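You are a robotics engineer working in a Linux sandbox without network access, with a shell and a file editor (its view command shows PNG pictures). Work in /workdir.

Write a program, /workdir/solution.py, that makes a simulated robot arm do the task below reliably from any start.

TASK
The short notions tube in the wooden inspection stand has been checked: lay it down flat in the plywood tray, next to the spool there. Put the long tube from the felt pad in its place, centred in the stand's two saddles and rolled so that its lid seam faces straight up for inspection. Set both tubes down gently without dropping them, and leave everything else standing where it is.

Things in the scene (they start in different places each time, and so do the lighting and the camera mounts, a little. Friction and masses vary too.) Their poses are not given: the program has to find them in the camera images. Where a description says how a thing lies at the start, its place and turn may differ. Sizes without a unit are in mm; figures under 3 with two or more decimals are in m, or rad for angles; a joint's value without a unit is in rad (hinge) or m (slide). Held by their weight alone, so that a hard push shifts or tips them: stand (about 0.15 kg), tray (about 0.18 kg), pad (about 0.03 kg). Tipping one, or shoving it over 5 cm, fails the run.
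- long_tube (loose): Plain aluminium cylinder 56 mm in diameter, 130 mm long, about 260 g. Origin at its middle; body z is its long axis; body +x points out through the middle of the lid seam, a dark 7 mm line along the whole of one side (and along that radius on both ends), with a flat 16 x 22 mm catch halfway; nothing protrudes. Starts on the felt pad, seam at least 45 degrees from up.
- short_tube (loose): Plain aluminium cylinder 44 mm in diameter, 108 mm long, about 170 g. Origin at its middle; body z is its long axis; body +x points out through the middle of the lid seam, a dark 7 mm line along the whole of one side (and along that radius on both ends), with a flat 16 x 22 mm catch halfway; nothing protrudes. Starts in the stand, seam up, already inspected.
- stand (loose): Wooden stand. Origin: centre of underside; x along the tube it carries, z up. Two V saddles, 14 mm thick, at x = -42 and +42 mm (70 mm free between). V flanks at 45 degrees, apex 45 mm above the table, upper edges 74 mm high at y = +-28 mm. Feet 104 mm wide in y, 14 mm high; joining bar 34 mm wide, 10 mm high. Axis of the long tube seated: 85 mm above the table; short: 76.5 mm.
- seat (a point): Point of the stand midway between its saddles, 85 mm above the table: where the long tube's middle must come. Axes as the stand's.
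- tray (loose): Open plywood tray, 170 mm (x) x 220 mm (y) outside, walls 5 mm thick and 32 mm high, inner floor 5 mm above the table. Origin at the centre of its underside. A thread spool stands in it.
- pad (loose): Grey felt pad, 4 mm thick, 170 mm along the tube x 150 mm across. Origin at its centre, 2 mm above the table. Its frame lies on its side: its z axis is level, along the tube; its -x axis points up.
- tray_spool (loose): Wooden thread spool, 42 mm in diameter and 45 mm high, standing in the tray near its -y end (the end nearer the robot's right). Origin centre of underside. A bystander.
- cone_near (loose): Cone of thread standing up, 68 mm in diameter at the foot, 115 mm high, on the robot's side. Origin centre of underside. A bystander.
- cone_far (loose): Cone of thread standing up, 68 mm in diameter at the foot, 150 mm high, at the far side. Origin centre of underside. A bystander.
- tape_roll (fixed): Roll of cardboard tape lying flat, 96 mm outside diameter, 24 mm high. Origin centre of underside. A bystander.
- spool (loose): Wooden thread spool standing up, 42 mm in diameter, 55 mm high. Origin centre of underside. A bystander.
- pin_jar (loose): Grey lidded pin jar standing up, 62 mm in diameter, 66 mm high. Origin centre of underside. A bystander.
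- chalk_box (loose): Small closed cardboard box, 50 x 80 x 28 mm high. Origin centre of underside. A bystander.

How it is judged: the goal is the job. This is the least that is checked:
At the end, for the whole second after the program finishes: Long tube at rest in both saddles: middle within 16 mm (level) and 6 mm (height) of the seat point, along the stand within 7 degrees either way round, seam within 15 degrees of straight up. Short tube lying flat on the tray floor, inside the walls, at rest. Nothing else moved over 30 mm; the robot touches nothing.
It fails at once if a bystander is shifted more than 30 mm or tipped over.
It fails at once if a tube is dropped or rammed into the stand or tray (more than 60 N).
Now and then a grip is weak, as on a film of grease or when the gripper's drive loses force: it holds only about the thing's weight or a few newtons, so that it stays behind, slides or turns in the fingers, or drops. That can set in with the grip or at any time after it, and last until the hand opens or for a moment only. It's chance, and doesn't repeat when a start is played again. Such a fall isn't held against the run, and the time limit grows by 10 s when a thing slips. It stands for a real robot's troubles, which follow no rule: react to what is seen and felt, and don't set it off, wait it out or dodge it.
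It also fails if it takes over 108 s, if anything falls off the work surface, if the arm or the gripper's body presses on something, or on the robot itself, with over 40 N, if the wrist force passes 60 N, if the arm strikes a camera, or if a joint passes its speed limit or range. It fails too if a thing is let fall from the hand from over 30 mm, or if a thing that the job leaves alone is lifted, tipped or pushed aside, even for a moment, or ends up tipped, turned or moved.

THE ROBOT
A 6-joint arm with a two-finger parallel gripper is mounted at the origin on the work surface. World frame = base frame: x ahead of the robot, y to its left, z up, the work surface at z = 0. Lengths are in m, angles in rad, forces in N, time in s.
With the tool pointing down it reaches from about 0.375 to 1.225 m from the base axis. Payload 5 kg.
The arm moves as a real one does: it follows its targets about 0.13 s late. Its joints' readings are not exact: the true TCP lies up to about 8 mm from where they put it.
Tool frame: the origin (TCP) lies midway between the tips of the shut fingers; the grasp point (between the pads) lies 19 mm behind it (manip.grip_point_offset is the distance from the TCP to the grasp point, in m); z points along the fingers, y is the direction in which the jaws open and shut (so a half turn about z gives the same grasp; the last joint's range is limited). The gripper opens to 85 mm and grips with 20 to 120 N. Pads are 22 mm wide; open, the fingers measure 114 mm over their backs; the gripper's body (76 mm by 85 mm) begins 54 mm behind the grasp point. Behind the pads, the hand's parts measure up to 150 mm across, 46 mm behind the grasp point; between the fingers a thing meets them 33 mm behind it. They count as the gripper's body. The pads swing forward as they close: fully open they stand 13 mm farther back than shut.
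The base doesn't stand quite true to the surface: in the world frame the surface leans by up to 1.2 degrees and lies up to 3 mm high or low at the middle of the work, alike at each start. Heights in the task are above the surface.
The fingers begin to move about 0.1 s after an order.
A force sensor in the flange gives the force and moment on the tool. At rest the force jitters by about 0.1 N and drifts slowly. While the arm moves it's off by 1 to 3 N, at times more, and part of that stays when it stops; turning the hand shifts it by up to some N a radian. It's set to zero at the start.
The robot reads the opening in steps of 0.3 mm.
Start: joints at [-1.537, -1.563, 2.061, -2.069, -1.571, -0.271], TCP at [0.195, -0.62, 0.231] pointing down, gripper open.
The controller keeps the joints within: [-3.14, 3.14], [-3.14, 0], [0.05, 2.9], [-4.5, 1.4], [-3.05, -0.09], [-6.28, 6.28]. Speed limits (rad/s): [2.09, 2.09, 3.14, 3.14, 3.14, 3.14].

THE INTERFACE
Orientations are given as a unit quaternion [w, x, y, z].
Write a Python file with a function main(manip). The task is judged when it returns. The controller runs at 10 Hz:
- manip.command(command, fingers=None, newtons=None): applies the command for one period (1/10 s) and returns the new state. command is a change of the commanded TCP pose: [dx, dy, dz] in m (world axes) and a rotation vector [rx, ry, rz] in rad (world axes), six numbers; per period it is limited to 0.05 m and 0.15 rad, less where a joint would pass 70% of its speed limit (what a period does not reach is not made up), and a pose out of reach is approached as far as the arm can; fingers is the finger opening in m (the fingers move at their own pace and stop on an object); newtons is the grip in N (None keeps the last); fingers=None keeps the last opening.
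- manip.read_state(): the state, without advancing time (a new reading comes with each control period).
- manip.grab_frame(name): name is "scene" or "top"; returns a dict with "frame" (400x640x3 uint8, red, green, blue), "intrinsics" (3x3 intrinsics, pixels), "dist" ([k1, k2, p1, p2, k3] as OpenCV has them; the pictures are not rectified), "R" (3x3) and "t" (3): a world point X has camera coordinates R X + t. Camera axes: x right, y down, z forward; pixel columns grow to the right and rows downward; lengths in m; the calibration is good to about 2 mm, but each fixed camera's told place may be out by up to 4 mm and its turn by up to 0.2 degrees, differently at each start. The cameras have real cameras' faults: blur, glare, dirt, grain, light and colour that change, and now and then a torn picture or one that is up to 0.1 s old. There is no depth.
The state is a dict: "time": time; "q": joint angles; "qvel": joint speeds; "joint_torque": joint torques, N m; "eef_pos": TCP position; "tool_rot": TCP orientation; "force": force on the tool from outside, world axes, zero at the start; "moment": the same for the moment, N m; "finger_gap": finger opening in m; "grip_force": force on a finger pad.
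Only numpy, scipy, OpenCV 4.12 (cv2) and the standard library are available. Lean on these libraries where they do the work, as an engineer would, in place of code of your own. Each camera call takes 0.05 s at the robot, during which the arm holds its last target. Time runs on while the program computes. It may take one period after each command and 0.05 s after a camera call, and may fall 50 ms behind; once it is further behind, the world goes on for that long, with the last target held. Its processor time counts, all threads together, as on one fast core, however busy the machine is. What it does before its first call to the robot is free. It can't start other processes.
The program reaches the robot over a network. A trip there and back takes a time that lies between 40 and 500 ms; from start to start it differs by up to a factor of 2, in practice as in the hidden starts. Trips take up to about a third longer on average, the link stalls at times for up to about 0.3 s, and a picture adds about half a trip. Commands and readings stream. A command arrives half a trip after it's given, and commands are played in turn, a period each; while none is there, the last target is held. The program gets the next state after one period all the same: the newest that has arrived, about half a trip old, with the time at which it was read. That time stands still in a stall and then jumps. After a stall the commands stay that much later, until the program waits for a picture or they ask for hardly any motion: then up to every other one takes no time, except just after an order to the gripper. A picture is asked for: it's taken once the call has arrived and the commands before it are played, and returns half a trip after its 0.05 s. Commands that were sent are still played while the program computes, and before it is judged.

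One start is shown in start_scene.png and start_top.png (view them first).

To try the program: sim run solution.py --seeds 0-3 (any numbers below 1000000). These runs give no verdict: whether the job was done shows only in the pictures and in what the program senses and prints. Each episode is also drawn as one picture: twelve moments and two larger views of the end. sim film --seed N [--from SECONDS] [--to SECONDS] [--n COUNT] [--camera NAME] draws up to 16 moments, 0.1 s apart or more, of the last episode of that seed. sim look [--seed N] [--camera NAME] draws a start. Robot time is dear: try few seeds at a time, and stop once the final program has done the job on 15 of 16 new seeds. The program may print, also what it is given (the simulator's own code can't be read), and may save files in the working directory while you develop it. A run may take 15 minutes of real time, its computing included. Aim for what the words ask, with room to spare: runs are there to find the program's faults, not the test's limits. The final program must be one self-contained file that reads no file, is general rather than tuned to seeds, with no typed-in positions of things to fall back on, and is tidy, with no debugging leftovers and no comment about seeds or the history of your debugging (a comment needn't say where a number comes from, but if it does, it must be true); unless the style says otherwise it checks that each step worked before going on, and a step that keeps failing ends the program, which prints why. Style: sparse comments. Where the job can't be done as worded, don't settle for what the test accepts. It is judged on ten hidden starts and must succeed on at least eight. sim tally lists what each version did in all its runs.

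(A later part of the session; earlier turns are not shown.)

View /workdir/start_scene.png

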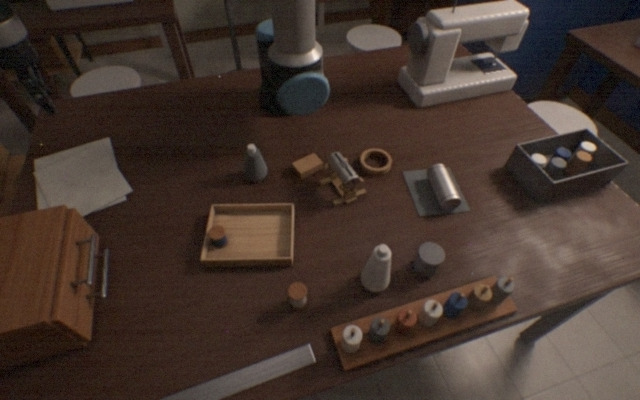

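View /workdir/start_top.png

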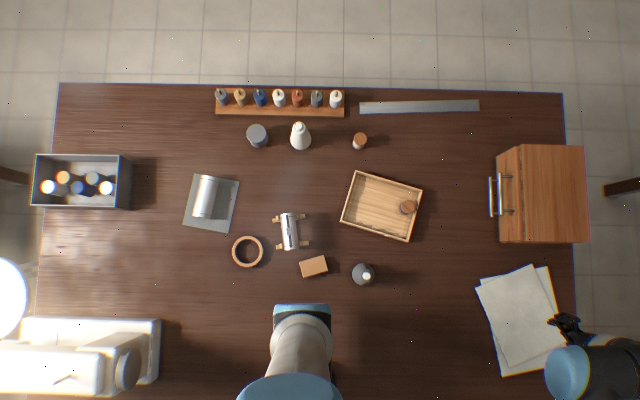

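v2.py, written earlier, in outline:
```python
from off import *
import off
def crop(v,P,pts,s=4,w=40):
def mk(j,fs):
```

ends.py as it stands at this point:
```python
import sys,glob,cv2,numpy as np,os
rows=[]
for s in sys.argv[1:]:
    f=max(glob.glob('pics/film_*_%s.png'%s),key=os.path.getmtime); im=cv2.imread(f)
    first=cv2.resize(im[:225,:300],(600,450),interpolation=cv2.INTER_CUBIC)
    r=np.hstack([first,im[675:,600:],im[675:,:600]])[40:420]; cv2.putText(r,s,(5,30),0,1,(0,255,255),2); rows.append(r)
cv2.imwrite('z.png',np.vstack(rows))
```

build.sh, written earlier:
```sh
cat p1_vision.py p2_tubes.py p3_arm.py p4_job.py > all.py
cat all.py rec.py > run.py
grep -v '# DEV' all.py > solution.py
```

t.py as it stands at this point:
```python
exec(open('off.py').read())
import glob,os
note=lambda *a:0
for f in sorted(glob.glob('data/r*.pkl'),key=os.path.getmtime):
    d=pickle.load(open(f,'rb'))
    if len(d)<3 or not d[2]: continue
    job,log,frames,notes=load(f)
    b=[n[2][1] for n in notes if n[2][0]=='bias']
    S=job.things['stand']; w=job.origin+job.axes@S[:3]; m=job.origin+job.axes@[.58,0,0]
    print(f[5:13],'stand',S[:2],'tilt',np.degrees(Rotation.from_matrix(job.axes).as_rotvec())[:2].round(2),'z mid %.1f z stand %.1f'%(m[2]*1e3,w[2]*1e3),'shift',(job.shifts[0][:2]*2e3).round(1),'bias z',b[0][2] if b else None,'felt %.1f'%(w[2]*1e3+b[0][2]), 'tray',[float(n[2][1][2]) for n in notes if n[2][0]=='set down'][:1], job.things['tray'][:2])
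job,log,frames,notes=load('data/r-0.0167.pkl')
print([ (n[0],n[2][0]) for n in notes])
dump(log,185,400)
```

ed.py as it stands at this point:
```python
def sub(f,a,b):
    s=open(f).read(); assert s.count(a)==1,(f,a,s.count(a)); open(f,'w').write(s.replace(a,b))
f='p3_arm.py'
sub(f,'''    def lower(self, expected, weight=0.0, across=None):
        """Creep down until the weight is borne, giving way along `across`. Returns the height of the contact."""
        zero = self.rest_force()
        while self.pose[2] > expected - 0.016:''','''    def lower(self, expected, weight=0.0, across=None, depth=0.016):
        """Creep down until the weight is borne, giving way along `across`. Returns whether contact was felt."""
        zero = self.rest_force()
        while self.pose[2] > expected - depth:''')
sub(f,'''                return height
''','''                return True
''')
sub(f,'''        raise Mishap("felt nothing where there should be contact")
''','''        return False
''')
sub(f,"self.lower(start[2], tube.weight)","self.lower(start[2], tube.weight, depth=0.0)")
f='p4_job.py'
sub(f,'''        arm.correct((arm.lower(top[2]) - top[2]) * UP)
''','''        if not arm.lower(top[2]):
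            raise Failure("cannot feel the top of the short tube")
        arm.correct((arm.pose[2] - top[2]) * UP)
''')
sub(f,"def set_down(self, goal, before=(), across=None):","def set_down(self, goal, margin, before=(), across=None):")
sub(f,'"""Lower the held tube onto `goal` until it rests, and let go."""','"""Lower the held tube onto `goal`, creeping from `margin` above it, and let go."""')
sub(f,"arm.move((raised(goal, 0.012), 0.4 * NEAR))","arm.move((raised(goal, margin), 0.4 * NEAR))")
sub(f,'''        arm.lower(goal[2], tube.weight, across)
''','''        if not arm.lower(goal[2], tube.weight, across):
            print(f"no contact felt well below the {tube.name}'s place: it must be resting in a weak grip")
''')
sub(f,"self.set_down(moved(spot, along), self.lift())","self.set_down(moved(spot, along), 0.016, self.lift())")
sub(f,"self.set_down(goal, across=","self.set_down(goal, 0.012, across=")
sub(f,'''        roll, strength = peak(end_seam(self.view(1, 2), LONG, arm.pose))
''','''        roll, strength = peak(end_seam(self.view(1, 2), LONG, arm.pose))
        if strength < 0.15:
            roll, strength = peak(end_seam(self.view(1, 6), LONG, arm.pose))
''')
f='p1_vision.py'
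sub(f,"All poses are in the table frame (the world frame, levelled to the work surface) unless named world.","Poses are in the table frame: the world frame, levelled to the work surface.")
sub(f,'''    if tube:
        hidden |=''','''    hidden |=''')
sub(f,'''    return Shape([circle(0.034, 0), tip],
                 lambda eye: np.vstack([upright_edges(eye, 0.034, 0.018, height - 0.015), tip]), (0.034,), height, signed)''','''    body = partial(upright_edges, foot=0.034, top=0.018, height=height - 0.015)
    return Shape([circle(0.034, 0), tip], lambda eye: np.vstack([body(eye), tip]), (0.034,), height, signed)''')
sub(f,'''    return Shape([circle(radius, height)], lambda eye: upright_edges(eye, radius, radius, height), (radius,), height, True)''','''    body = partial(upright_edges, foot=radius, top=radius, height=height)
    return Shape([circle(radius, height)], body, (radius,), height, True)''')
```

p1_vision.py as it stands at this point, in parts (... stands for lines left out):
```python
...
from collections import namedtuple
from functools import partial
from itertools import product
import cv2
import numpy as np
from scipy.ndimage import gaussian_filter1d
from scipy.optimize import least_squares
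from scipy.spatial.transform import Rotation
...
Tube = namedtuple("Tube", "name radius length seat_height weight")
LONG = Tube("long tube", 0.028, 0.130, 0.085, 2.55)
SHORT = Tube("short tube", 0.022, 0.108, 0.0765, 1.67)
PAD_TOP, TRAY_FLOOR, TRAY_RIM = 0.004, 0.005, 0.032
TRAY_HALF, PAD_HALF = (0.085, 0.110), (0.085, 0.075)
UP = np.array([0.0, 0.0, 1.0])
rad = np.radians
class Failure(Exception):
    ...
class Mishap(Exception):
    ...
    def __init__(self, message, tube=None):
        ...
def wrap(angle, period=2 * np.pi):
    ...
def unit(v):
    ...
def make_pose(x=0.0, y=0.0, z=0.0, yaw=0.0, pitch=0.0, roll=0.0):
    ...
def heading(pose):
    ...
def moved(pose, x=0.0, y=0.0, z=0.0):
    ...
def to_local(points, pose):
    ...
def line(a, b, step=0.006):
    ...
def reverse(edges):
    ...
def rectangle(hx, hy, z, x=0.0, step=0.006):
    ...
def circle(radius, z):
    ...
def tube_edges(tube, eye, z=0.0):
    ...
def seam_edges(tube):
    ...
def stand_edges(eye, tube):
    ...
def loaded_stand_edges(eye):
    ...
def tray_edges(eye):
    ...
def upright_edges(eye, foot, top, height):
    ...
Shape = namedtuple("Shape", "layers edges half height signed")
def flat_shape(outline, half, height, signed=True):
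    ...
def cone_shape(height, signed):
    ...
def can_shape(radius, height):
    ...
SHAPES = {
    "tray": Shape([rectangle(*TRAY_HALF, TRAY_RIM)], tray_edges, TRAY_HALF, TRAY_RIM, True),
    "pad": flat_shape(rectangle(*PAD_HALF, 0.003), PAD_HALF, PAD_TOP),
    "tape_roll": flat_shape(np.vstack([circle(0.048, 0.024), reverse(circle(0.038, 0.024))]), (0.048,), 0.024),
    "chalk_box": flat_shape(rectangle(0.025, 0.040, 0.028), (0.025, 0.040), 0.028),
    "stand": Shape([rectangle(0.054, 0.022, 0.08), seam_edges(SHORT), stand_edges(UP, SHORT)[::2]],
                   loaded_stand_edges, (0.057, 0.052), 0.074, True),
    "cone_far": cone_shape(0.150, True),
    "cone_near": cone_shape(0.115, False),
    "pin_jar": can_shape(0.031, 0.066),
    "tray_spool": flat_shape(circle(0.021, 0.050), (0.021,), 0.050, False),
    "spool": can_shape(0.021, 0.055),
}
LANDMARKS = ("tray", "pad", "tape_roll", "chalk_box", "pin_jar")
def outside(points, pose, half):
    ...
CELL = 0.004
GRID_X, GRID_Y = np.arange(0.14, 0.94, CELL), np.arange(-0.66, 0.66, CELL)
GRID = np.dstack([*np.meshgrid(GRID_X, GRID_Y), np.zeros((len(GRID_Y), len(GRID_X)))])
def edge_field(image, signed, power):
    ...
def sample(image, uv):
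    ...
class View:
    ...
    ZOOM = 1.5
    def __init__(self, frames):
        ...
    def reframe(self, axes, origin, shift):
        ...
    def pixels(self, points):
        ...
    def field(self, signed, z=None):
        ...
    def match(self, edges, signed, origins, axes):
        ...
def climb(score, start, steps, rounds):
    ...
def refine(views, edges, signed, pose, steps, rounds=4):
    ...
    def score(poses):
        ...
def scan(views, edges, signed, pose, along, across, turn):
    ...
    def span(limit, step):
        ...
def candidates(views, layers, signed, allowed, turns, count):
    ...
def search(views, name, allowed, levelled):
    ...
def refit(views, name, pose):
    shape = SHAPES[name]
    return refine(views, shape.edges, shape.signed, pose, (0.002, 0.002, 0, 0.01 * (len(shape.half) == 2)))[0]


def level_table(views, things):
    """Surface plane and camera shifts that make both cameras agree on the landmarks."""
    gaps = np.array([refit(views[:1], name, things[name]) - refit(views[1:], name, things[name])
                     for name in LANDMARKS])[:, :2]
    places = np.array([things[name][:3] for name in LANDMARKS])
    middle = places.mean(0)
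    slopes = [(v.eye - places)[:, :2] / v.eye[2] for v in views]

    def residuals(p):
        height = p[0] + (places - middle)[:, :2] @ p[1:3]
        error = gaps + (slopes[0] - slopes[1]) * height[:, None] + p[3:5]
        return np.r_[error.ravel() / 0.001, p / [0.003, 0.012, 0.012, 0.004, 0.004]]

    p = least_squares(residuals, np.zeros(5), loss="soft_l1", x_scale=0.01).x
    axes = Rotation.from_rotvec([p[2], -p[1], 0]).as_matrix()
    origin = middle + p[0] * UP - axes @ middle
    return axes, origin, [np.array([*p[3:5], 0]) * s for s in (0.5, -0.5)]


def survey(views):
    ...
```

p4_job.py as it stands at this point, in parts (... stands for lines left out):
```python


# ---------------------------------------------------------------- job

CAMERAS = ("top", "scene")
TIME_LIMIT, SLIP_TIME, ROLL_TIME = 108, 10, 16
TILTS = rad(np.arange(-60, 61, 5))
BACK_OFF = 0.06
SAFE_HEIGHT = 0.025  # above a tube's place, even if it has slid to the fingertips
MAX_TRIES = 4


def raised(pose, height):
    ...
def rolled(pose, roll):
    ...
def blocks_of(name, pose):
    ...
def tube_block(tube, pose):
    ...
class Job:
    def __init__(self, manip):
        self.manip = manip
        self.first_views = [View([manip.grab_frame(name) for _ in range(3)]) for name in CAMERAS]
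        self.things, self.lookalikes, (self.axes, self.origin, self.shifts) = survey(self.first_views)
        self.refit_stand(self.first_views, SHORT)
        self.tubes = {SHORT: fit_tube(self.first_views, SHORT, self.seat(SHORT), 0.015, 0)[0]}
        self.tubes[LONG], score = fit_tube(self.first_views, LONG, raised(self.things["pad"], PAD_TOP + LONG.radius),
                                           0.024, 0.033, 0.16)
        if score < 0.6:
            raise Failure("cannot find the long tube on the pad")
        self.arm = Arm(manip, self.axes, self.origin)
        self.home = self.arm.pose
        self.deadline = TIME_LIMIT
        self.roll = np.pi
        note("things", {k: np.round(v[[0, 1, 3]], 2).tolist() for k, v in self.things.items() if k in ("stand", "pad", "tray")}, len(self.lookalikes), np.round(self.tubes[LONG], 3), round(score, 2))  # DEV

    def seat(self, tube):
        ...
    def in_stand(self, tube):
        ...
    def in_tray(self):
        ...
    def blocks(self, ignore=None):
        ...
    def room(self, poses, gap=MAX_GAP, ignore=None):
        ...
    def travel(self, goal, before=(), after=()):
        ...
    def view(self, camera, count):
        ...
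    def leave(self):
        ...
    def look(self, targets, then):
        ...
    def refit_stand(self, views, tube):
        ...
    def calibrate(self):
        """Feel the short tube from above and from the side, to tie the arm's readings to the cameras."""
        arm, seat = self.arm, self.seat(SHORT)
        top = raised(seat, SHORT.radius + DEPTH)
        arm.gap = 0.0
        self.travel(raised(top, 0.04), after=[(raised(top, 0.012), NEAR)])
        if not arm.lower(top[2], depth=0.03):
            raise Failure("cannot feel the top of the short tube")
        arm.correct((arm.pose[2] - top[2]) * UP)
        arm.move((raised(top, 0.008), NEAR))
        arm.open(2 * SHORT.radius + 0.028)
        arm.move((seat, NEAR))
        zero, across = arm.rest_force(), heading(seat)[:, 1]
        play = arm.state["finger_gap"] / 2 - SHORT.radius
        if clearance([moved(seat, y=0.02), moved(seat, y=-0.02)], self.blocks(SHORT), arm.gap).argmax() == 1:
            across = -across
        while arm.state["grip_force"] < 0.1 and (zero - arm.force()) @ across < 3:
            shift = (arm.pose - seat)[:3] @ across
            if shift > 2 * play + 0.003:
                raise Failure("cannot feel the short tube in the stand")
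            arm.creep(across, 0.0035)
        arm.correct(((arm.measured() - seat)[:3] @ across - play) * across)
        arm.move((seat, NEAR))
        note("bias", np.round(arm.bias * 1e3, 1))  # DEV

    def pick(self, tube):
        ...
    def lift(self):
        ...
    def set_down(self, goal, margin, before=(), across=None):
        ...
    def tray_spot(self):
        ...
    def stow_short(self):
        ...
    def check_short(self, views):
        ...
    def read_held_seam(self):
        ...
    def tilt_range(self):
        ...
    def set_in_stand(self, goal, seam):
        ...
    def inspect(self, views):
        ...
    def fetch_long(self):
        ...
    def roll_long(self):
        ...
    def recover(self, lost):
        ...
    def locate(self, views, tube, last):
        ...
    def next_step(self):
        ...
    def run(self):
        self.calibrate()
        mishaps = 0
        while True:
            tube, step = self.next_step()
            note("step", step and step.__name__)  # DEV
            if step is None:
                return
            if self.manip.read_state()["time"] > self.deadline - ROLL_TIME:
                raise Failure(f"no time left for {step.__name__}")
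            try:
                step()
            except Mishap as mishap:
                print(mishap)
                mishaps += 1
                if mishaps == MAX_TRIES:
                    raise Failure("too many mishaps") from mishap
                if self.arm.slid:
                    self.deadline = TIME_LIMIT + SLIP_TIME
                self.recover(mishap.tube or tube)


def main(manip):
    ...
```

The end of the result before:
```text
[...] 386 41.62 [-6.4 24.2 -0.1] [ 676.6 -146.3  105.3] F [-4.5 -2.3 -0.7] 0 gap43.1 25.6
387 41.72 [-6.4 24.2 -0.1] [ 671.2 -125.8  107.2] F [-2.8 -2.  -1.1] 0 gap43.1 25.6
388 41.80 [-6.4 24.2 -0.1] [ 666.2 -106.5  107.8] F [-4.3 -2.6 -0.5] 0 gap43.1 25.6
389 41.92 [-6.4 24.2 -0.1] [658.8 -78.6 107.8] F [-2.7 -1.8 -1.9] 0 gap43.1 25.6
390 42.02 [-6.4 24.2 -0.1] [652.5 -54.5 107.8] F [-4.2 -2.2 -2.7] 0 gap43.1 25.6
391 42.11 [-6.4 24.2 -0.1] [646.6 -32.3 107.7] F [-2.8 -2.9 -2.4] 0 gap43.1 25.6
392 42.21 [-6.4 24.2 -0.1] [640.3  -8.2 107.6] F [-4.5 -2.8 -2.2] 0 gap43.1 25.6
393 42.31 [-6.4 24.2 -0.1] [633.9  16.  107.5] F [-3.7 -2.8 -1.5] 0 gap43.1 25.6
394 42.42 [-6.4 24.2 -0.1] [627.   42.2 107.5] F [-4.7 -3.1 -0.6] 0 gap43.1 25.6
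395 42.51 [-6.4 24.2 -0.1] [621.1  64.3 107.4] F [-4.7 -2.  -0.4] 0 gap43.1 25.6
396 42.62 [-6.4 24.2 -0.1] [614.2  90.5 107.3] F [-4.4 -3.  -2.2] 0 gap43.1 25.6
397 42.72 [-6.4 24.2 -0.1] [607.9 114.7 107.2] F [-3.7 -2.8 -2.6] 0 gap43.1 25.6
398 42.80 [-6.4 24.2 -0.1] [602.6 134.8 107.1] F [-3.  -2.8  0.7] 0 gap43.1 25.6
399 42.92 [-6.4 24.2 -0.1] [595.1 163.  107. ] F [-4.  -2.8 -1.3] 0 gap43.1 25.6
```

```bash
cd /workdir && cat > t.py <<'E'
exec(open('off.py').read())
import glob,os
note=lambda *a:0
_lt=level_table; CAP=[]
def level_table(views,things):
    gaps = np.array([refit(views[:1], n, things[n]) - refit(views[1:], n, things[n]) for n in LANDMARKS])[:, :2]
    places = np.array([things[n][:3] for n in LANDMARKS]); CAP.append((gaps,places,[v.eye.copy() for v in views])); return _lt(views,things)
out=[]
for f in sorted(glob.glob('data/r*.pkl'),key=os.path.getmtime):
    d=pickle.load(open(f,'rb'))
    if len(d)<3 or not d[2]: continue
    job,log,frames,notes=load(f)
    b=[n[2][1] for n in notes if n[2][0]=='bias'][0]; S=job.things['stand']; w=job.origin+job.axes@S[:3]
    out.append((f,CAP[-1],S,w,b))
pickle.dump(out,open('lev.pkl','wb'))
A=np.array([[1,o[2][0]-.58,o[2][1]] for o in out]); z=np.array([o[3][2]+o[4][2]/1e3 for o in out]); c=np.linalg.lstsq(A,z,rcond=None)[0]; print(c*1e3,np.degrees(c[1:]),(z-A@c)*1e3)
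g,p,e=out[-1][1]; print(g*1e3,p,e)
job,log,frames,notes=load('data/r-0.0122.pkl')
for i in list(range(140,160,2))+list(range(160,218,2)): s=log[i][3]; print(i,s['eef_pos'][2].round(4),s['force'].round(1),(s['moment']*1e3).round(0))
E
python3 t.py | cut -c1-190; sim film --seed 22 --from 17 --to 25 --n 12 --camera scene
```

```text
[-2.813 11.641  5.714] [0.667 0.327] [ 0.126 -0.242  0.123  0.582  0.166 -0.112  0.102 -0.024  0.097  0.127 -0.213  0.196 -0.329 -0.242 -0.567  0.143  0.208 -0.03  -0.05  -0.06 ]
[[-5.    0.5 ]
 [12.25  7.25]
 [ 9.5  10.25]
 [11.    8.25]
 [15.75  3.25]] [[ 0.55   0.366  0.   ]
 [ 0.526 -0.027  0.   ]
 [ 0.376 -0.151  0.   ]
 [ 0.339  0.034  0.   ]
 [ 0.692  0.156  0.   ]] [array([ 0.348, -0.027,  1.204]), array([ 1.06 , -0.217,  0.838])]
140 0.0585 [ 1.3 -0.4  0.4] [  2.  24. -44.]
142 0.0584 [ 1.5 -0.5  0.2] [-10.  37. -39.]
144 0.0585 [ 1.3 -0.4 -0. ] [  4.  25. -43.]
146 0.0586 [ 0.3 -1.2  3.5] [-239.  333.  -52.]
148 0.0586 [ 0.8 -1.2  2.9] [-209.  182.  -43.]
150 0.0588 [ 1.5 -0.1 -2.1] [ 74.  24. -28.]
152 0.061 [ 0.9 -0.4 -2.4] [ 31.  28. -34.]
154 0.0678 [ 2.2 -0.4 -2.4] [ 25.  27. -56.]
156 0.0728 [ 2.1 -0.9 -2.4] [-25.  68. -74.]
158 0.0742 [ 1.9 -0.9 -2.5] [-17.  66. -58.]
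160 0.0743 [ 1.9 -0.8 -2.5] [-22.  61. -55.]
162 0.0777 [ 1.2 -0.5 -3.3] [-20.  81. -47.]
164 0.0868 [ 0.7  0.1 -3. ] [ 64. 108. -38.]
166 0.1029 [ 0.5  0.6 -1. ] [161. 174. -22.]
168 0.1088 [ 0.9 -0.2 -2.6] [ 53.  89. -59.]
170 0.1102 [ 0.2 -0.9 -2.6] [ -9.  63. -45.]
172 0.1109 [ 1.4 -1.1 -2.2] [ -4.  56. -63.]
174 0.1115 [ 1.1 -1.3 -2.3] [  7.  51. -40.]
176 0.1116 [ 2.3 -1.9 -1.3] [-67. -14. -61.]
178 0.109 [ 2.3 -0.7 -1.5] [-119.  -37.  -54.]
180 0.0794 [ 2.2 -1.6 -2.2] [-67. -48. -75.]
182 0.0561 [ 3.1 -1.2 -2.3] [ 19.   8. -73.]
184 0.0429 [ 1.6 -0.3 -2.3] [ 13.  37. -58.]
186 0.0387 [ 2.  -0.1 -1.7] [ 30.  25. -64.]
188 0.0379 [ 2.1 -0.4 -1.6] [ 21.  21. -60.]
190 0.035 [ 2.1 -0.6 -1.2] [ 11.  23. -77.]
192 0.0295 [ 1.9 -0.5 -1.8] [ 10.  25. -62.]
194 0.0257 [ 2.2 -0.7 -2.1] [ -3.  28. -72.]
196 0.0251 [ 1.9 -0.6 -1.5] [ 20.  25. -73.]
198 0.025 [ 1.9 -0.5 -1.5] [ 19.  29. -70.]
200 0.025 [ 1.8 -0.5 -1.5] [ 15.  22. -65.]
202 0.0244 [ 1.8 -0.6 -1.7] [  7.  31. -69.]
204 0.0235 [ 1.8 -0.4 -1.8] [ 15.  35. -61.]
206 0.023 [ 1.2 -0.3  0.1] [ 19.  70. -41.]
208 0.0222 [ 0.8 -0.4  2.2] [ 11. 119. -74.]
210 0.0216 [ 0.1 -0.9  4.1] [  9. 180. -58.]
212 0.0219 [ 2.4 -0.4  1.8] [  88. -485.  -56.]
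214 0.0223 [ 2.8 -0.5  0.7] [  17. -351.  -67.]
216 0.0223 [ 1.8 -0.4  0.5] [ -1.  20. -59.]
picture: /workdir/pics/part_1_22.png
```

View /workdir/pics/part_1_22.png

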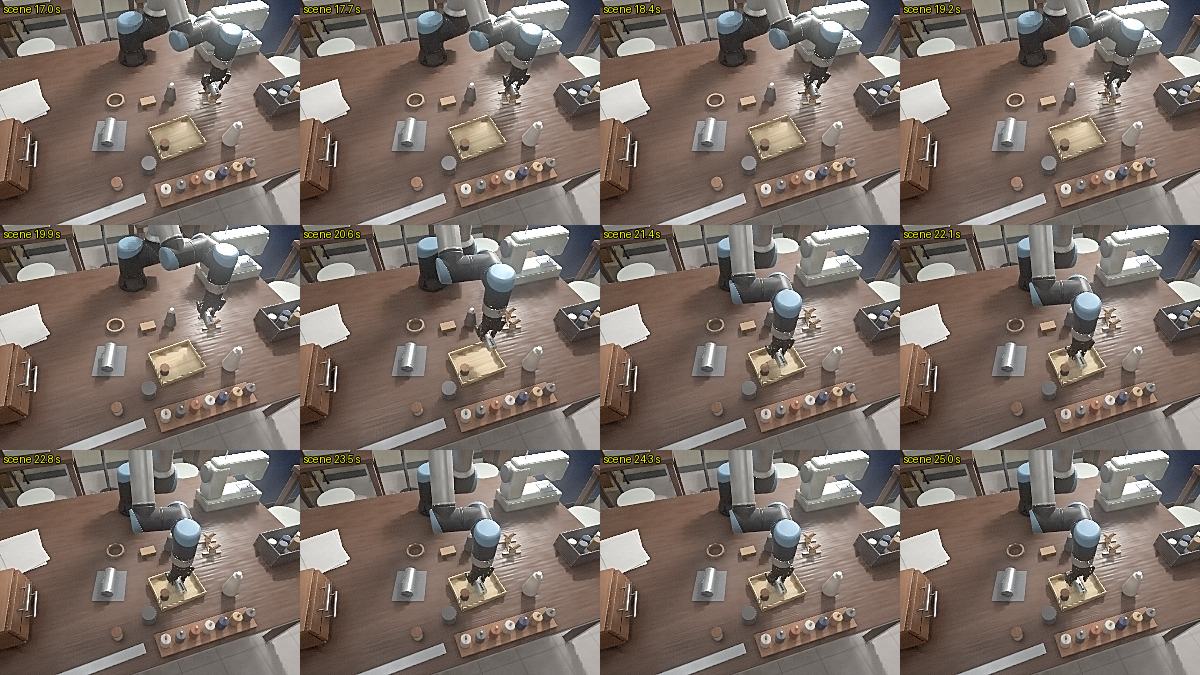

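```bash
cd /workdir && cat > t.py <<'E'
import pickle,numpy as np
from scipy.optimize import least_squares
np.set_printoptions(precision=1,suppress=True,linewidth=220)
out=pickle.load(open('lev.pkl','rb'))
def fit(g,P,E,mode):
    m=P.mean(0); sl=[(e-P)[:,:2]/e[2] for e in E]
    sig={'old':[.003,.012,.012,.004,.004],'bound':[.003,.012,.012,.004,.004],'tight':[.002,.007,.007,.005,.005]}[mode]
    def r(p):
        h=p[0]+(P-m)[:,:2]@p[1:3]; e=g+(sl[0]-sl[1])*h[:,None]+p[3:5]
        return np.r_[e.ravel()/.001,p/sig]
    L=np.array([.003,.021,.021,np.inf,np.inf]) if mode!='old' else np.inf
    s=least_squares(r,np.zeros(5),loss='soft_l1',x_scale=.01,bounds=(-L,L)); return s.x,m,s.fun[:10]
for mode in ('old','bound','tight'):
    R=[]
    for f,(g,P,E),S,w,b in out:
        p,m,res=fit(g,P,E,mode); R.append([(w[2]+b[2]/1e3-(p[0]+(S[:2]-m[:2])@p[1:3]))*1e3,np.degrees(p[1]),np.degrees(p[2]),p[3]*1e3,p[4]*1e3,np.median(abs(res)),abs(res).max()])
    R=np.array(R); print(mode); print(R.T); print('mean',R.mean(0).round(2).tolist(),'sd',R.std(0).round(2).tolist())
E
python3 t.py
```

```text
old
[[ -3.8  -5.3  -6.2   1.9  -2.4  -5.3  -6.4  -2.3  -2.3  -0.9  -1.5  -2.8   0.3  -1.8  -7.7  -4.2  -0.7  -5.9  -1.1 -16.5]
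 [  1.3   0.7   0.7   1.3   1.8   1.2   1.6   0.9   0.9   1.2   1.    1.3   0.9   1.2   0.7   1.2   1.3   1.2   0.9   1.3]
 [  0.3   0.2   0.8  -0.2   0.    0.5   0.3   0.2   0.3   0.2   0.3   0.4   0.1  -0.2   0.2   0.5  -0.    0.5   0.1   0.2]
 [  1.9   0.5   0.8   3.5   1.1   2.3  -3.7   0.6   0.4  -0.2   5.3   3.9   1.4   1.8  -2.1  -1.7  -2.2  -5.    1.7  -4.1]
 [  2.7   2.6   1.8   0.9  -2.4   3.2  -0.7  -1.6  -0.1  -1.5  -4.8   7.    1.    0.9  -2.9   5.3   4.1  -3.5  -5.3  -9.1]
 [  0.6   0.4   0.4   0.3   0.5   0.1   0.2   0.3   0.3   0.4   0.3   0.4   0.3   0.3   0.4   0.3   0.3   0.2   0.4   1.2]
 [  1.4   1.5   2.    0.9   0.8   0.7   0.9   0.5   0.8   1.7   1.    1.5   1.2   1.8   1.9   0.8   1.    1.1   0.6  18.5]]
mean [-3.75, 1.13, 0.24, 0.31, -0.12, 0.39, 2.02] sd [3.8, 0.29, 0.24, 2.66, 3.8, 0.21, 3.8]
bound
[[-3.5 -5.3 -4.9  2.5 -0.7 -5.3 -4.9 -2.3 -2.3 -0.9 -1.5 -2.2  0.  -1.8 -6.7 -4.1 -0.9 -5.6 -1.1 -9. ]
 [ 1.2  0.7  0.7  1.2  1.2  1.2  1.2  0.9  0.9  1.2  1.   1.2  0.9  1.2  0.7  1.2  1.2  1.2  0.9  1.2]
 [ 0.4  0.2  0.8 -0.2  0.2  0.5  0.2  0.2  0.3  0.2  0.3  0.4  0.1 -0.2  0.2  0.5 -0.   0.5  0.1  0.1]
 [ 1.8  0.5 -0.3  3.2  0.6  2.3 -4.1  0.6  0.4 -0.2  5.3  3.6  1.6  1.7 -2.9 -1.8 -2.3 -5.2  1.7 -9.7]
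 [ 2.7  2.6  2.1  0.9 -2.3  3.2 -0.6 -1.6 -0.1 -1.5 -4.8  7.1  1.   0.9 -2.7  5.3  4.1 -3.4 -5.3 -7.4]
 [ 0.6  0.4  0.4  0.4  0.4  0.1  0.2  0.3  0.3  0.4  0.3  0.5  0.4  0.3  0.5  0.3  0.2  0.3  0.4  1.2]
 [ 1.3  1.5  2.2  0.8  1.8  0.7  1.3  0.5  0.8  1.7  1.   1.6  1.2  1.7  1.9  0.9  1.4  1.2  0.6 18.3]]
mean [-3.03, 1.05, 0.24, -0.14, 0.01, 0.4, 2.11] sd [2.63, 0.19, 0.24, 3.34, 3.62, 0.22, 3.75]
tight
[[ -3.4  -4.2  -3.9   0.5  -2.1  -5.   -4.9  -2.7  -2.5  -1.   -2.7  -3.6  -1.4  -2.2  -5.3  -3.8  -0.5  -4.7  -2.1  -6.7]
 [  1.2   0.6   0.6   1.2   1.2   1.1   1.2   0.8   0.8   1.1   0.9   1.2   0.8   1.1   0.6   1.1   1.2   1.1   0.8   0.9]
 [  0.3   0.2   0.8  -0.2   0.2   0.5   0.2   0.2   0.2   0.1   0.3   0.3   0.1  -0.2   0.2   0.5  -0.    0.5   0.1   0.2]
 [  1.7  -0.4  -1.2   4.6   1.7   2.2  -4.1   1.1   0.6   0.1   6.6   4.9   2.6   2.1  -4.   -1.9  -2.6  -5.9   2.6 -10.7]
 [  2.8   2.9   2.3   0.6  -2.7   3.2  -0.6  -1.7  -0.1  -1.7  -5.2   6.9   0.7   0.8  -2.4   5.4   4.2  -3.2  -5.6  -7.1]
 [  0.6   0.5   0.4   0.4   0.4   0.2   0.2   0.3   0.3   0.5   0.3   0.7   0.4   0.4   0.6   0.3   0.2   0.4   0.4   1.2]
 [  1.3   1.7   2.4   0.9   1.8   0.7   1.2   0.9   0.7   1.5   1.4   1.6   1.4   1.6   2.    0.9   1.3   1.3   0.7  18.4]]
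mean [-3.1, 0.98, 0.23, -0.01, -0.02, 0.44, 2.19] sd [1.74, 0.21, 0.22, 3.97, 3.64, 0.22, 3.74]
```

```bash
cd /workdir && cp all.py all_old.py && cat > ed.py <<'E'
def sub(f,a,b):
    s=open(f).read(); assert s.count(a)==1,(f,a,s.count(a)); open(f,'w').write(s.replace(a,b))
f='p1_vision.py'
sub(f,'''    return refine(views, shape.edges, shape.signed, pose, (0.002, 0.002, 0, 0.01 * (len(shape.half) == 2)))[0]
''','''    if name in LANDMARKS:
        pose = scan(views, shape.edges, shape.signed, pose, 0.012, 0.012, 0)[0]
    return refine(views, shape.edges, shape.signed, pose, (0.002, 0.002, 0, 0.01 * (len(shape.half) == 2)))[0]
''')
sub(f,"p / [0.003, 0.012, 0.012, 0.004, 0.004]]","p / [0.002, 0.007, 0.007, 0.005, 0.005]]")
sub(f,'''    p = least_squares(residuals, np.zeros(5), loss="soft_l1", x_scale=0.01).x
''','''    limits = np.array([0.003, rad(1.2), rad(1.2), np.inf, np.inf])
    p = least_squares(residuals, np.zeros(5), bounds=(-limits, limits), loss="soft_l1", x_scale=0.01).x
''')
f='p4_job.py'
sub(f,"TIME_LIMIT, SLIP_TIME, ROLL_TIME = 108, 10, 16","TIME_LIMIT, SLIP_TIME, ROLL_TIME = 108, 10, 18")
sub(f,"        self.deadline = TIME_LIMIT\n","")
sub(f,'''            if self.manip.read_state()["time"] > self.deadline - ROLL_TIME:
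                raise Failure(f"no time left for {step.__name__}")
''','''            time_left = TIME_LIMIT - self.manip.read_state()["time"]
            touch_up = step == self.roll_long and abs(self.roll) < rad(12)
            if time_left < (ROLL_TIME if touch_up else -SLIP_TIME):
                raise Failure(f"no time left for {step.__name__}; the seam is at {np.degrees(self.roll):.0f} degrees")
''')
sub(f,'''                if self.arm.slid:
                    self.deadline = TIME_LIMIT + SLIP_TIME
''','')
sub(f,"arm.lower(top[2], depth=0.03)","arm.lower(top[2], depth=0.025)")
E
python3 ed.py && sh build.sh && cat > t.py <<'E'
import glob,os,pickle,time,numpy as np
N={};exec(open('off.py').read(),N); O={};exec(open('off.py').read().replace("'all.py'","'all_old.py'"),O)
N['note']=O['note']=lambda *a:0
np.set_printoptions(precision=1,suppress=True,linewidth=220)
for f in sorted(glob.glob('data/r*.pkl'),key=os.path.getmtime):
    d=pickle.load(open(f,'rb'))
    if len(d)<3 or not d[2]: continue
    t=time.process_time(); a=O['load'](f)[0]; t1=time.process_time(); b=N['load'](f)[0]; t2=time.process_time()
    W=lambda j,p:(j.origin+j.axes@p[:3])*1e3
    df={k:np.linalg.norm((W(a,a.things[k])-W(b,b.things[k]))[:2]) for k in a.things}; k=max(df,key=df.get)
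    bz=[n[2][1] for n in d[2] if n[2][0]=='bias'][0]
    sc=lambda M,j:[round(float(M['refine'](j.first_views,M['SHAPES'][n].edges,True,j.things[n],(0,0,0,0),1)[1]),2) for n in('tray','pad','stand')]
    print(f[5:13],'%.1f %.1f'%(t1-t,t2-t1),'worst',k,df[k].round(1),'stand',W(b,b.things['stand'])-W(a,a.things['stand']),'long',W(b,b.tubes[N['LONG']])-W(a,a.tubes[O['LONG']]),'bias z %.1f'%(bz[2]+W(a,a.things['stand'])[2]-W(b,b.things['stand'])[2]),sc(O,a),sc(N,b),len(a.lookalikes),len(b.lookalikes))
E
python3 t.py
```

```text
r-0.0469 1.4 1.7 worst pad 0.4 stand [-0.2 -0.2 -0.4] long [ 0.  -0.  -0.3] bias z -3.4 [1.13, 1.12, 0.85] [1.13, 1.12, 0.85] 1 1
r-0.0292 1.6 1.6 worst pad 0.8 stand [-0.3  0.2 -1. ] long [-0.2  0.8 -1.6] bias z -4.3 [1.29, 1.15, 0.9] [1.29, 1.16, 0.92] 2 2
r-0.0265 1.5 1.6 worst tray 2.1 stand [-1.   0.2 -2.5] long [-0.2 -0.5 -2.6] bias z -3.7 [1.04, 1.27, 0.93] [1.05, 1.26, 0.93] 1 1
r-0.0587 1.5 1.6 worst cone_near 0.9 stand [ 0.3 -0.5  1.2] long [0.6 0.2 1.5] bias z 0.7 [1.56, 1.49, 1.03] [1.56, 1.49, 1.03] 1 1
r-0.0400 1.5 1.6 worst spool 2.6 stand [-0.2 -0.  -0.4] long [-0.1 -0.3  0.4] bias z -2.0 [1.66, 1.44, 0.92] [1.66, 1.45, 0.95] 2 3
r-0.0561 1.5 1.6 worst spool 0.3 stand [ 0.   0.  -0.4] long [-0.2 -0.2 -0.3] bias z -4.9 [1.43, 1.38, 1.05] [1.43, 1.39, 1.07] 0 0
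r-0.0216 1.5 1.6 worst spool 1.3 stand [ 0.   0.  -1.6] long [-0.3  0.6 -1.1] bias z -4.8 [1.32, 1.25, 0.98] [1.32, 1.26, 0.94] 1 1
r-0.0127 1.5 1.6 worst stand 0.4 stand [ 0.3 -0.2  0.6] long [0.3 0.  0.9] bias z -2.9 [1.29, 1.27, 0.82] [1.29, 1.27, 0.82] 1 1
r-0.0478 1.5 1.6 worst chalk_box 0.4 stand [0.3 0.  0.1] long [0.  0.  0.2] bias z -2.4 [1.34, 1.29, 0.8] [1.33, 1.29, 0.8] 1 1
r-0.0218 1.5 1.6 worst tape_roll 0.4 stand [ 0.  -0.2  0.1] long [ 0.1 -0.2  0.5] bias z -1.0 [1.38, 1.24, 0.94] [1.38, 1.25, 0.94] 0 0
r-0.0193 1.6 1.6 worst cone_near 1.0 stand [ 0.5 -0.8  1.8] long [0.4 0.5 1.6] bias z -3.3 [1.45, 1.23, 1.01] [1.45, 1.23, 0.99] 3 3
r-0.0075 1.5 1.6 worst cone_near 1.1 stand [0.  0.  1.1] long [ 0.3 -0.5  1.2] bias z -3.9 [1.36, 1.2, 0.89] [1.36, 1.2, 0.89] 0 0
r-0.0283 1.5 1.6 worst cone_near 1.6 stand [ 0.2 -0.5  1.9] long [0.5 0.2 1.3] bias z -1.6 [1.31, 1.33, 1.0] [1.31, 1.33, 1.0] 0 0
r-0.0480 1.5 1.6 worst cone_near 6.8 stand [-0.  -0.2  0.7] long [ 0. -0.  0.] bias z -2.5 [1.21, 1.07, 0.65] [1.22, 1.07, 0.66] 2 2
r-0.0402 1.5 1.6 worst tray_spool 2.0 stand [-0.8  1.  -1.8] long [-0.7  0.2 -2.2] bias z -5.9 [1.43, 1.56, 0.94] [1.44, 1.56, 0.94] 0 0
r-0.0422 1.5 1.7 worst tape_roll 0.4 stand [ 0.   0.  -0.4] long [ 0.  -0.2 -0.3] bias z -3.8 [1.24, 1.26, 1.07] [1.24, 1.26, 1.08] 2 2
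r-0.0122 1.6 1.6 worst cone_far 0.6 stand [-0.3 -0.2 -0. ] long [-0.2 -0.3 -0.9] bias z -0.7 [1.44, 1.23, 0.63] [1.44, 1.24, 0.65] 2 2
r-0.0339 1.5 1.6 worst cone_near 0.9 stand [-0.3 -0.  -1.4] long [-0.2  0.3 -1.3] bias z -4.5 [1.29, 1.3, 0.82] [1.29, 1.3, 0.82] 1 0
r-0.0198 1.6 1.7 worst tape_roll 0.7 stand [ 0.2 -0.2  1.1] long [0.5 0.3 1.2] bias z -2.2 [1.32, 1.46, 1.27] [1.32, 1.46, 1.26] 2 2
r-0.0167 1.5 1.6 worst tray 5.7 stand [ -1.   -0.2 -10. ] long [-2.   1.5 -8.8] bias z -6.5 [1.06, 1.31, 1.12] [1.03, 1.34, 1.18] 0 0
```

```bash
cd /workdir && cat > t.py <<'E'
exec(open('off.py').read())
_lt=level_table
def level_table(views,things):
    print(np.array([refit(views[:1], n, things[n]) - refit(views[1:], n, things[n]) for n in LANDMARKS])[:, :2]*1e3); return _lt(views,things)
job,log,frames,notes=load('data/r-0.0167.pkl')
print(job.shifts,job.origin)
from v2 import crop
ims=[]
for n in ('tray','pad'):
  for v in job.first_views:
    P=job.things[n]; ims.append(crop(v,P[:3],SHAPES[n].edges(to_local(v.eye,P))[:,:3]@heading(P).T+P[:3],2,100))
cv2.imwrite('z.png',np.hstack(ims))
E
python3 t.py
```

View /workdir/z.png

```text
[[-5.193  0.173]
 [12.519  7.187]
 [ 9.25  10.25 ]
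 [11.273  8.323]
 [15.25   3.75 ]]
stand moved [0.  0.7 0. ] -0.3 1.46
things {'tray': [0.54, 0.36, 0.14], 'pad': [0.53, -0.03, -0.22], 'stand': [0.69, -0.18, 0.03]} 0 [ 0.525 -0.037  0.032 -0.226  0.     0.   ] 1.53
[array([-0.005, -0.004,  0.   ]), array([ 0.005,  0.004, -0.   ])] [ 0.     0.    -0.006]
```

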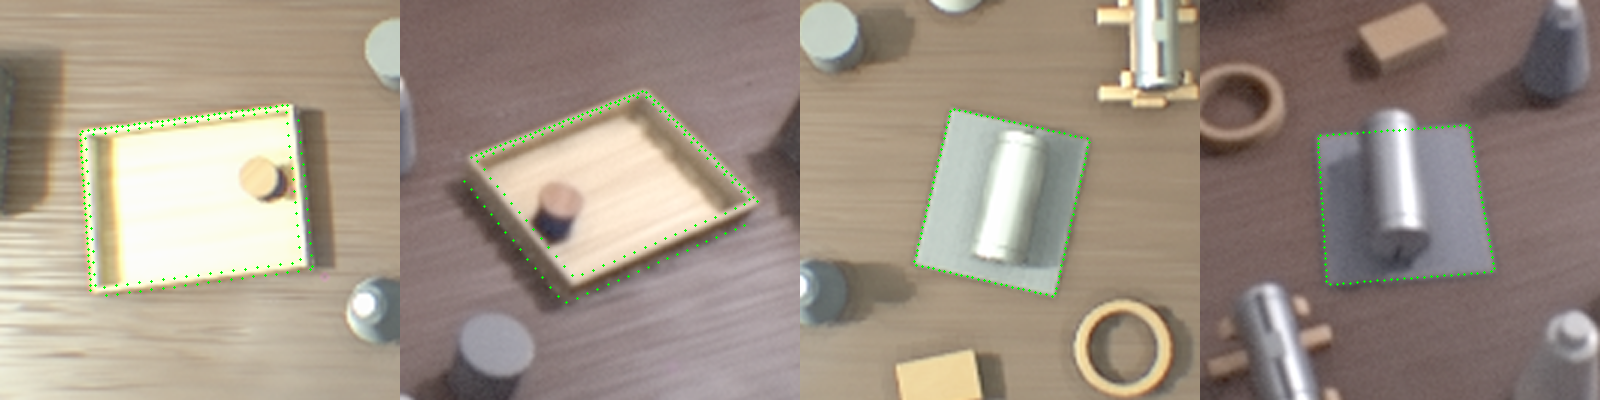

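```bash
cd /workdir && awk 'length>120{print FILENAME": "FNR}' solution.py; grep -n "DEV\|note(\|deadline" solution.py; md5sum solution.py; sim run solution.py --seeds 200-203 | grep -v drawn && python3 ends.py 200 201 202 203
```

View /workdir/z.png

```text
2f305fe1b91f0014f6764541154835af  solution.py
seed 200: ran (67.52 s, 1.42 s of it while the program computed)
  peaks (forces smoothed over 0.04 s; joint_speed as a share of its limit): {'wrist_N': 19.37, 'joint_speed': 0.44}
  printed:
    Done: the short tube is in the tray, the long tube's seam 2 degrees from up.
seed 201: ran (78.88 s, 1.36 s of it while the program computed)
  peaks (forces smoothed over 0.04 s; joint_speed as a share of its limit): {'wrist_N': 22.45, 'joint_speed': 0.52}
  printed:
    weak grip on the short tube
    Done: the short tube is in the tray, the long tube's seam -2 degrees from up.
seed 202: ran (44.93 s, 3.64 s of it while the program computed)
  peaks (forces smoothed over 0.04 s; joint_speed as a share of its limit): {'wrist_N': 14.57, 'joint_speed': 0.37}
  printed:
    the short tube is not seen lying in the tray
    Stopped: the short tube is not seen lying still
seed 203: ran (48.93 s, 1.33 s of it while the program computed)
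  peaks (forces smoothed over 0.04 s; joint_speed as a share of its limit): {'wrist_N': 17.11, 'joint_speed': 0.38}
  printed:
    Done: the short tube is in the tray, the long tube's seam 5 degrees from up.
4 run
```

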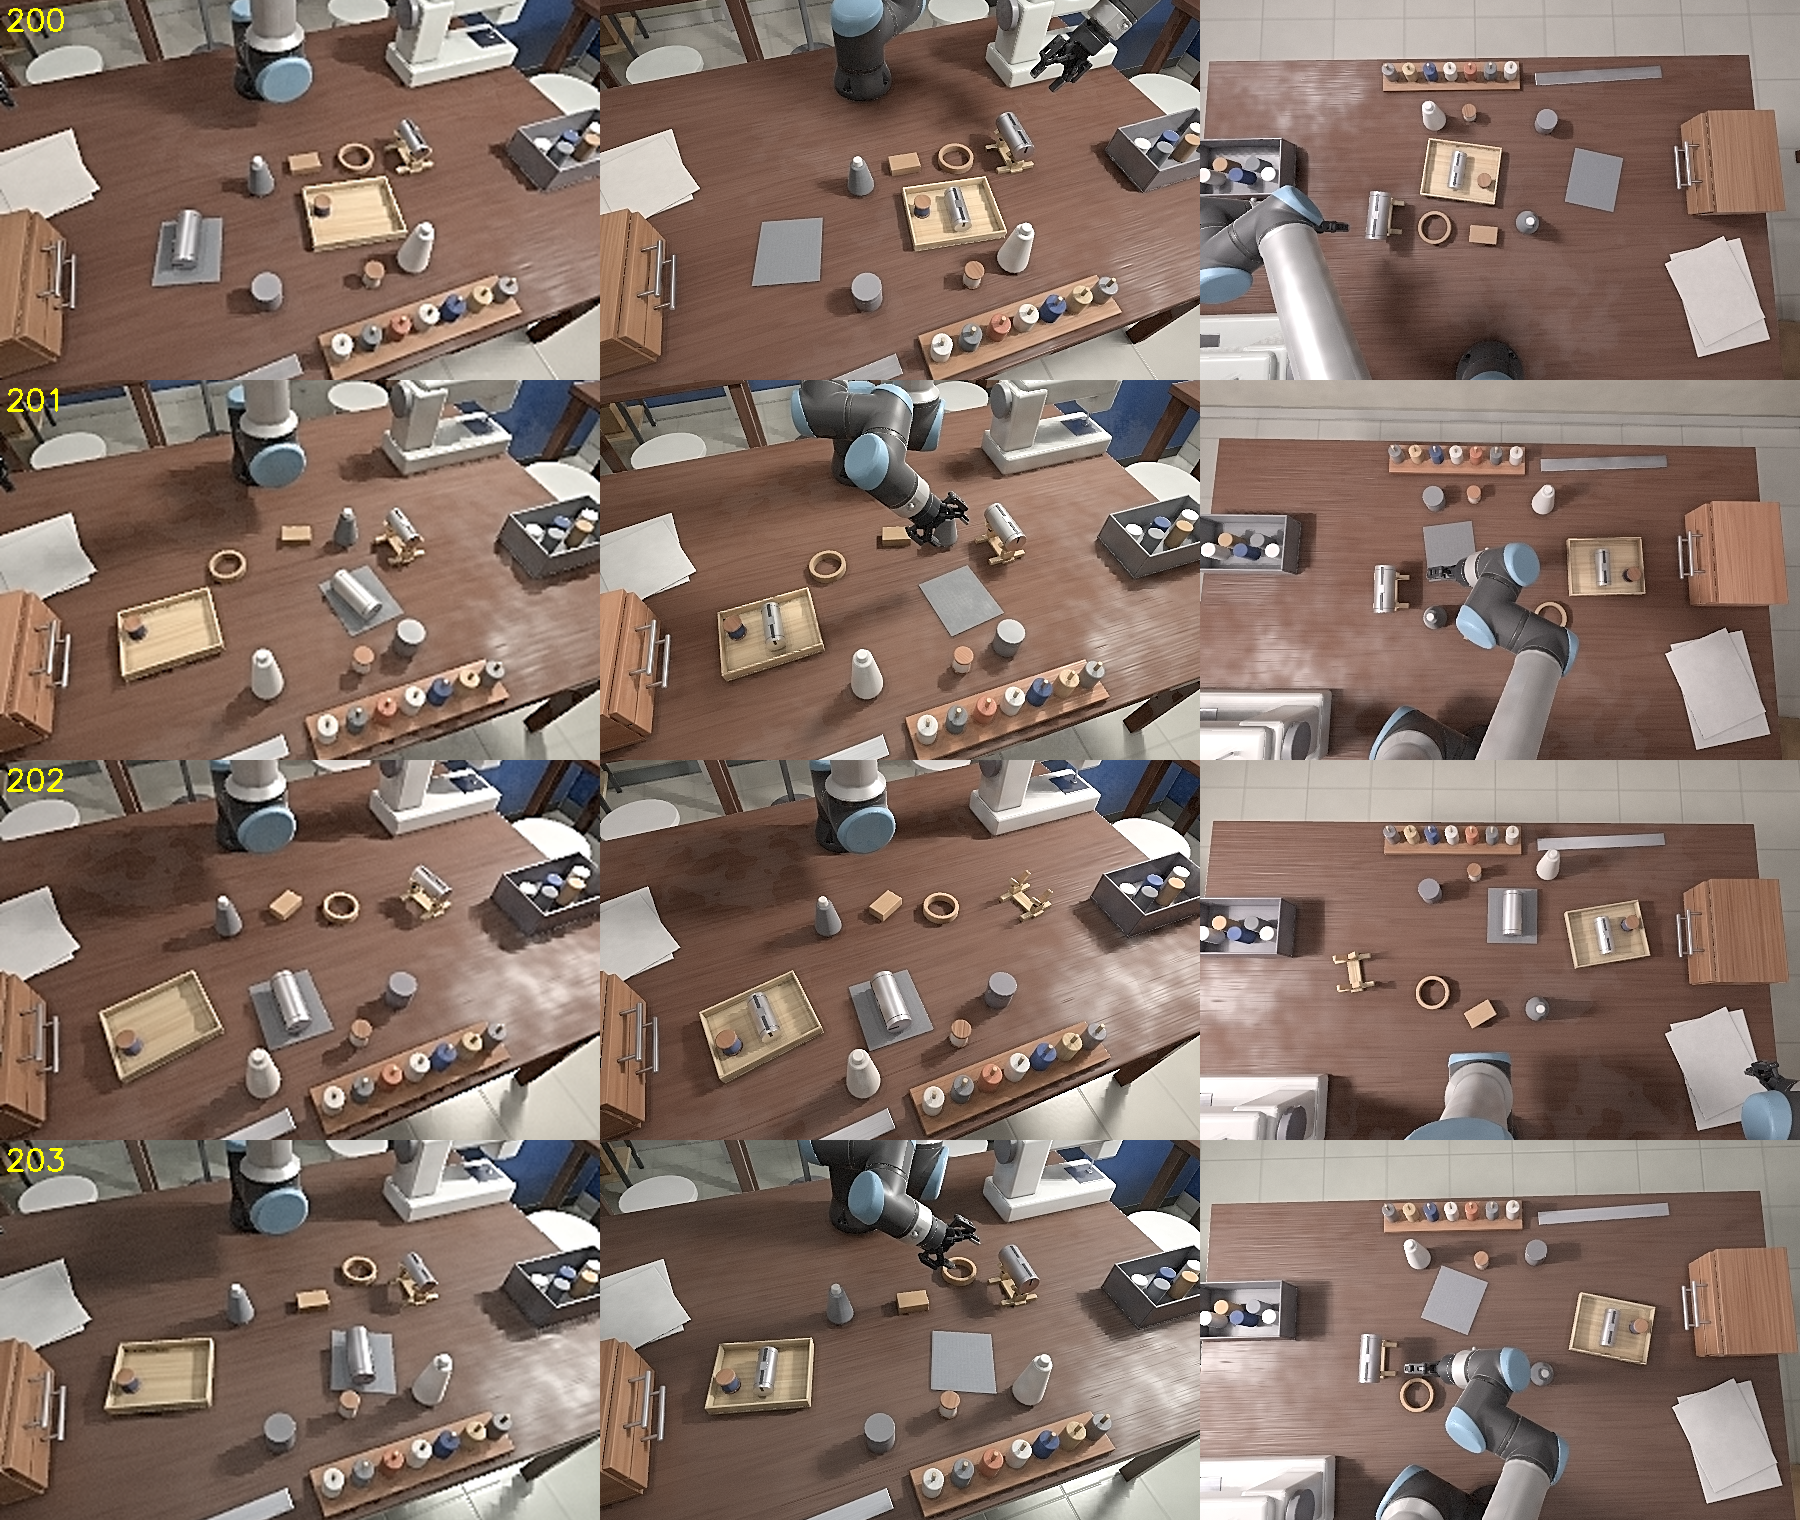

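```bash
cd /workdir && sim run run.py --seeds 202 | cut -c1-260
```

```text
seed 202: ran (44.53 s, 3.59 s of it while the program computed)
  peaks (forces smoothed over 0.04 s; joint_speed as a share of its limit): {'wrist_N': 19.3, 'joint_speed': 0.37}
  printed:
    2.3 stand moved [0.  1.7 0. ] 0.0 0.98
    2.4 things {'tray': [0.59, -0.36, 0.17], 'pad': [0.65, -0.08, -0.01], 'stand': [0.48, 0.38, 0.19]} 1 [ 0.651 -0.08   0.032 -0.003  0.     0.   ] 1.1
    15.1 bias [-0.2  1.1  0.4]
    15.1 step stow_short
    28.8 set down [-0.   0.  -3.8] 0.0 
    32.5 short in tray [-5.  -8.9  0. ] 0.65
    the short tube is not seen lying in the tray
    36.3 stand moved [-1.4  0.5  0. ] 0.9 1.03
    36.3 locate long tube [([0.651, -0.08, 0.032, -0.003, 0.0, 0.0], 1.1)]
    36.9 locate short tube [([0.586, -0.352, 0.027, 0.152, 0.0, 0.0], 0.69), ([0.586, -0.354, 0.024, 0.124, 0.0, 0.0], 0.63), ([0.476, 0.387, 0.076, 0.208, 0.0, 0.0], 0.23)]
    38.2 stand moved [ 0.2 -0.1  0. ] 0.0 1.02
    38.3 locate long tube [([0.651, -0.08, 0.032, -0.008, 0.0, 0.0], 1.08)]
    38.9 locate short tube [([0.586, -0.352, 0.027, 0.152, 0.0, 0.0], 0.69), ([0.586, -0.353, 0.024, 0.154, 0.0, 0.0], 0.63), ([0.47, 0.387, 0.076, 0.288, 0.0, 0.0], 0.26)]
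    40.2 stand moved [0. 0. 0.] 0.0 1.01
    40.2 locate long tube [([0.651, -0.08, 0.032, -0.008, 0.0, 0.0], 1.1)]
    40.8 locate short tube [([0.586, -0.352, 0.027, 0.157, 0.0, 0.0], 0.7), ([0.586, -0.353, 0.024, 0.154, 0.0, 0.0], 0.65), ([0.476, 0.388, 0.076, 0.188, 0.0, 0.0], 0.2)]
    42.1 stand moved [0. 0. 0.] 0.0 1.03
    42.2 locate long tube [([0.651, -0.082, 0.032, -0.042, 0.0, 0.0], 1.11)]
    42.7 locate short tube [([0.586, -0.352, 0.027, 0.167, 0.0, 0.0], 0.7), ([0.586, -0.353, 0.024, 0.154, 0.0, 0.0], 0.64), ([0.476, 0.387, 0.076, 0.198, 0.0, 0.0], 0.2)]
    Stopped: the short tube is not seen lying still
    rec data/r-0.0445.pkl
seed 202 drawn, picture: /workdir/pics/film_46_202.png
1 run
```

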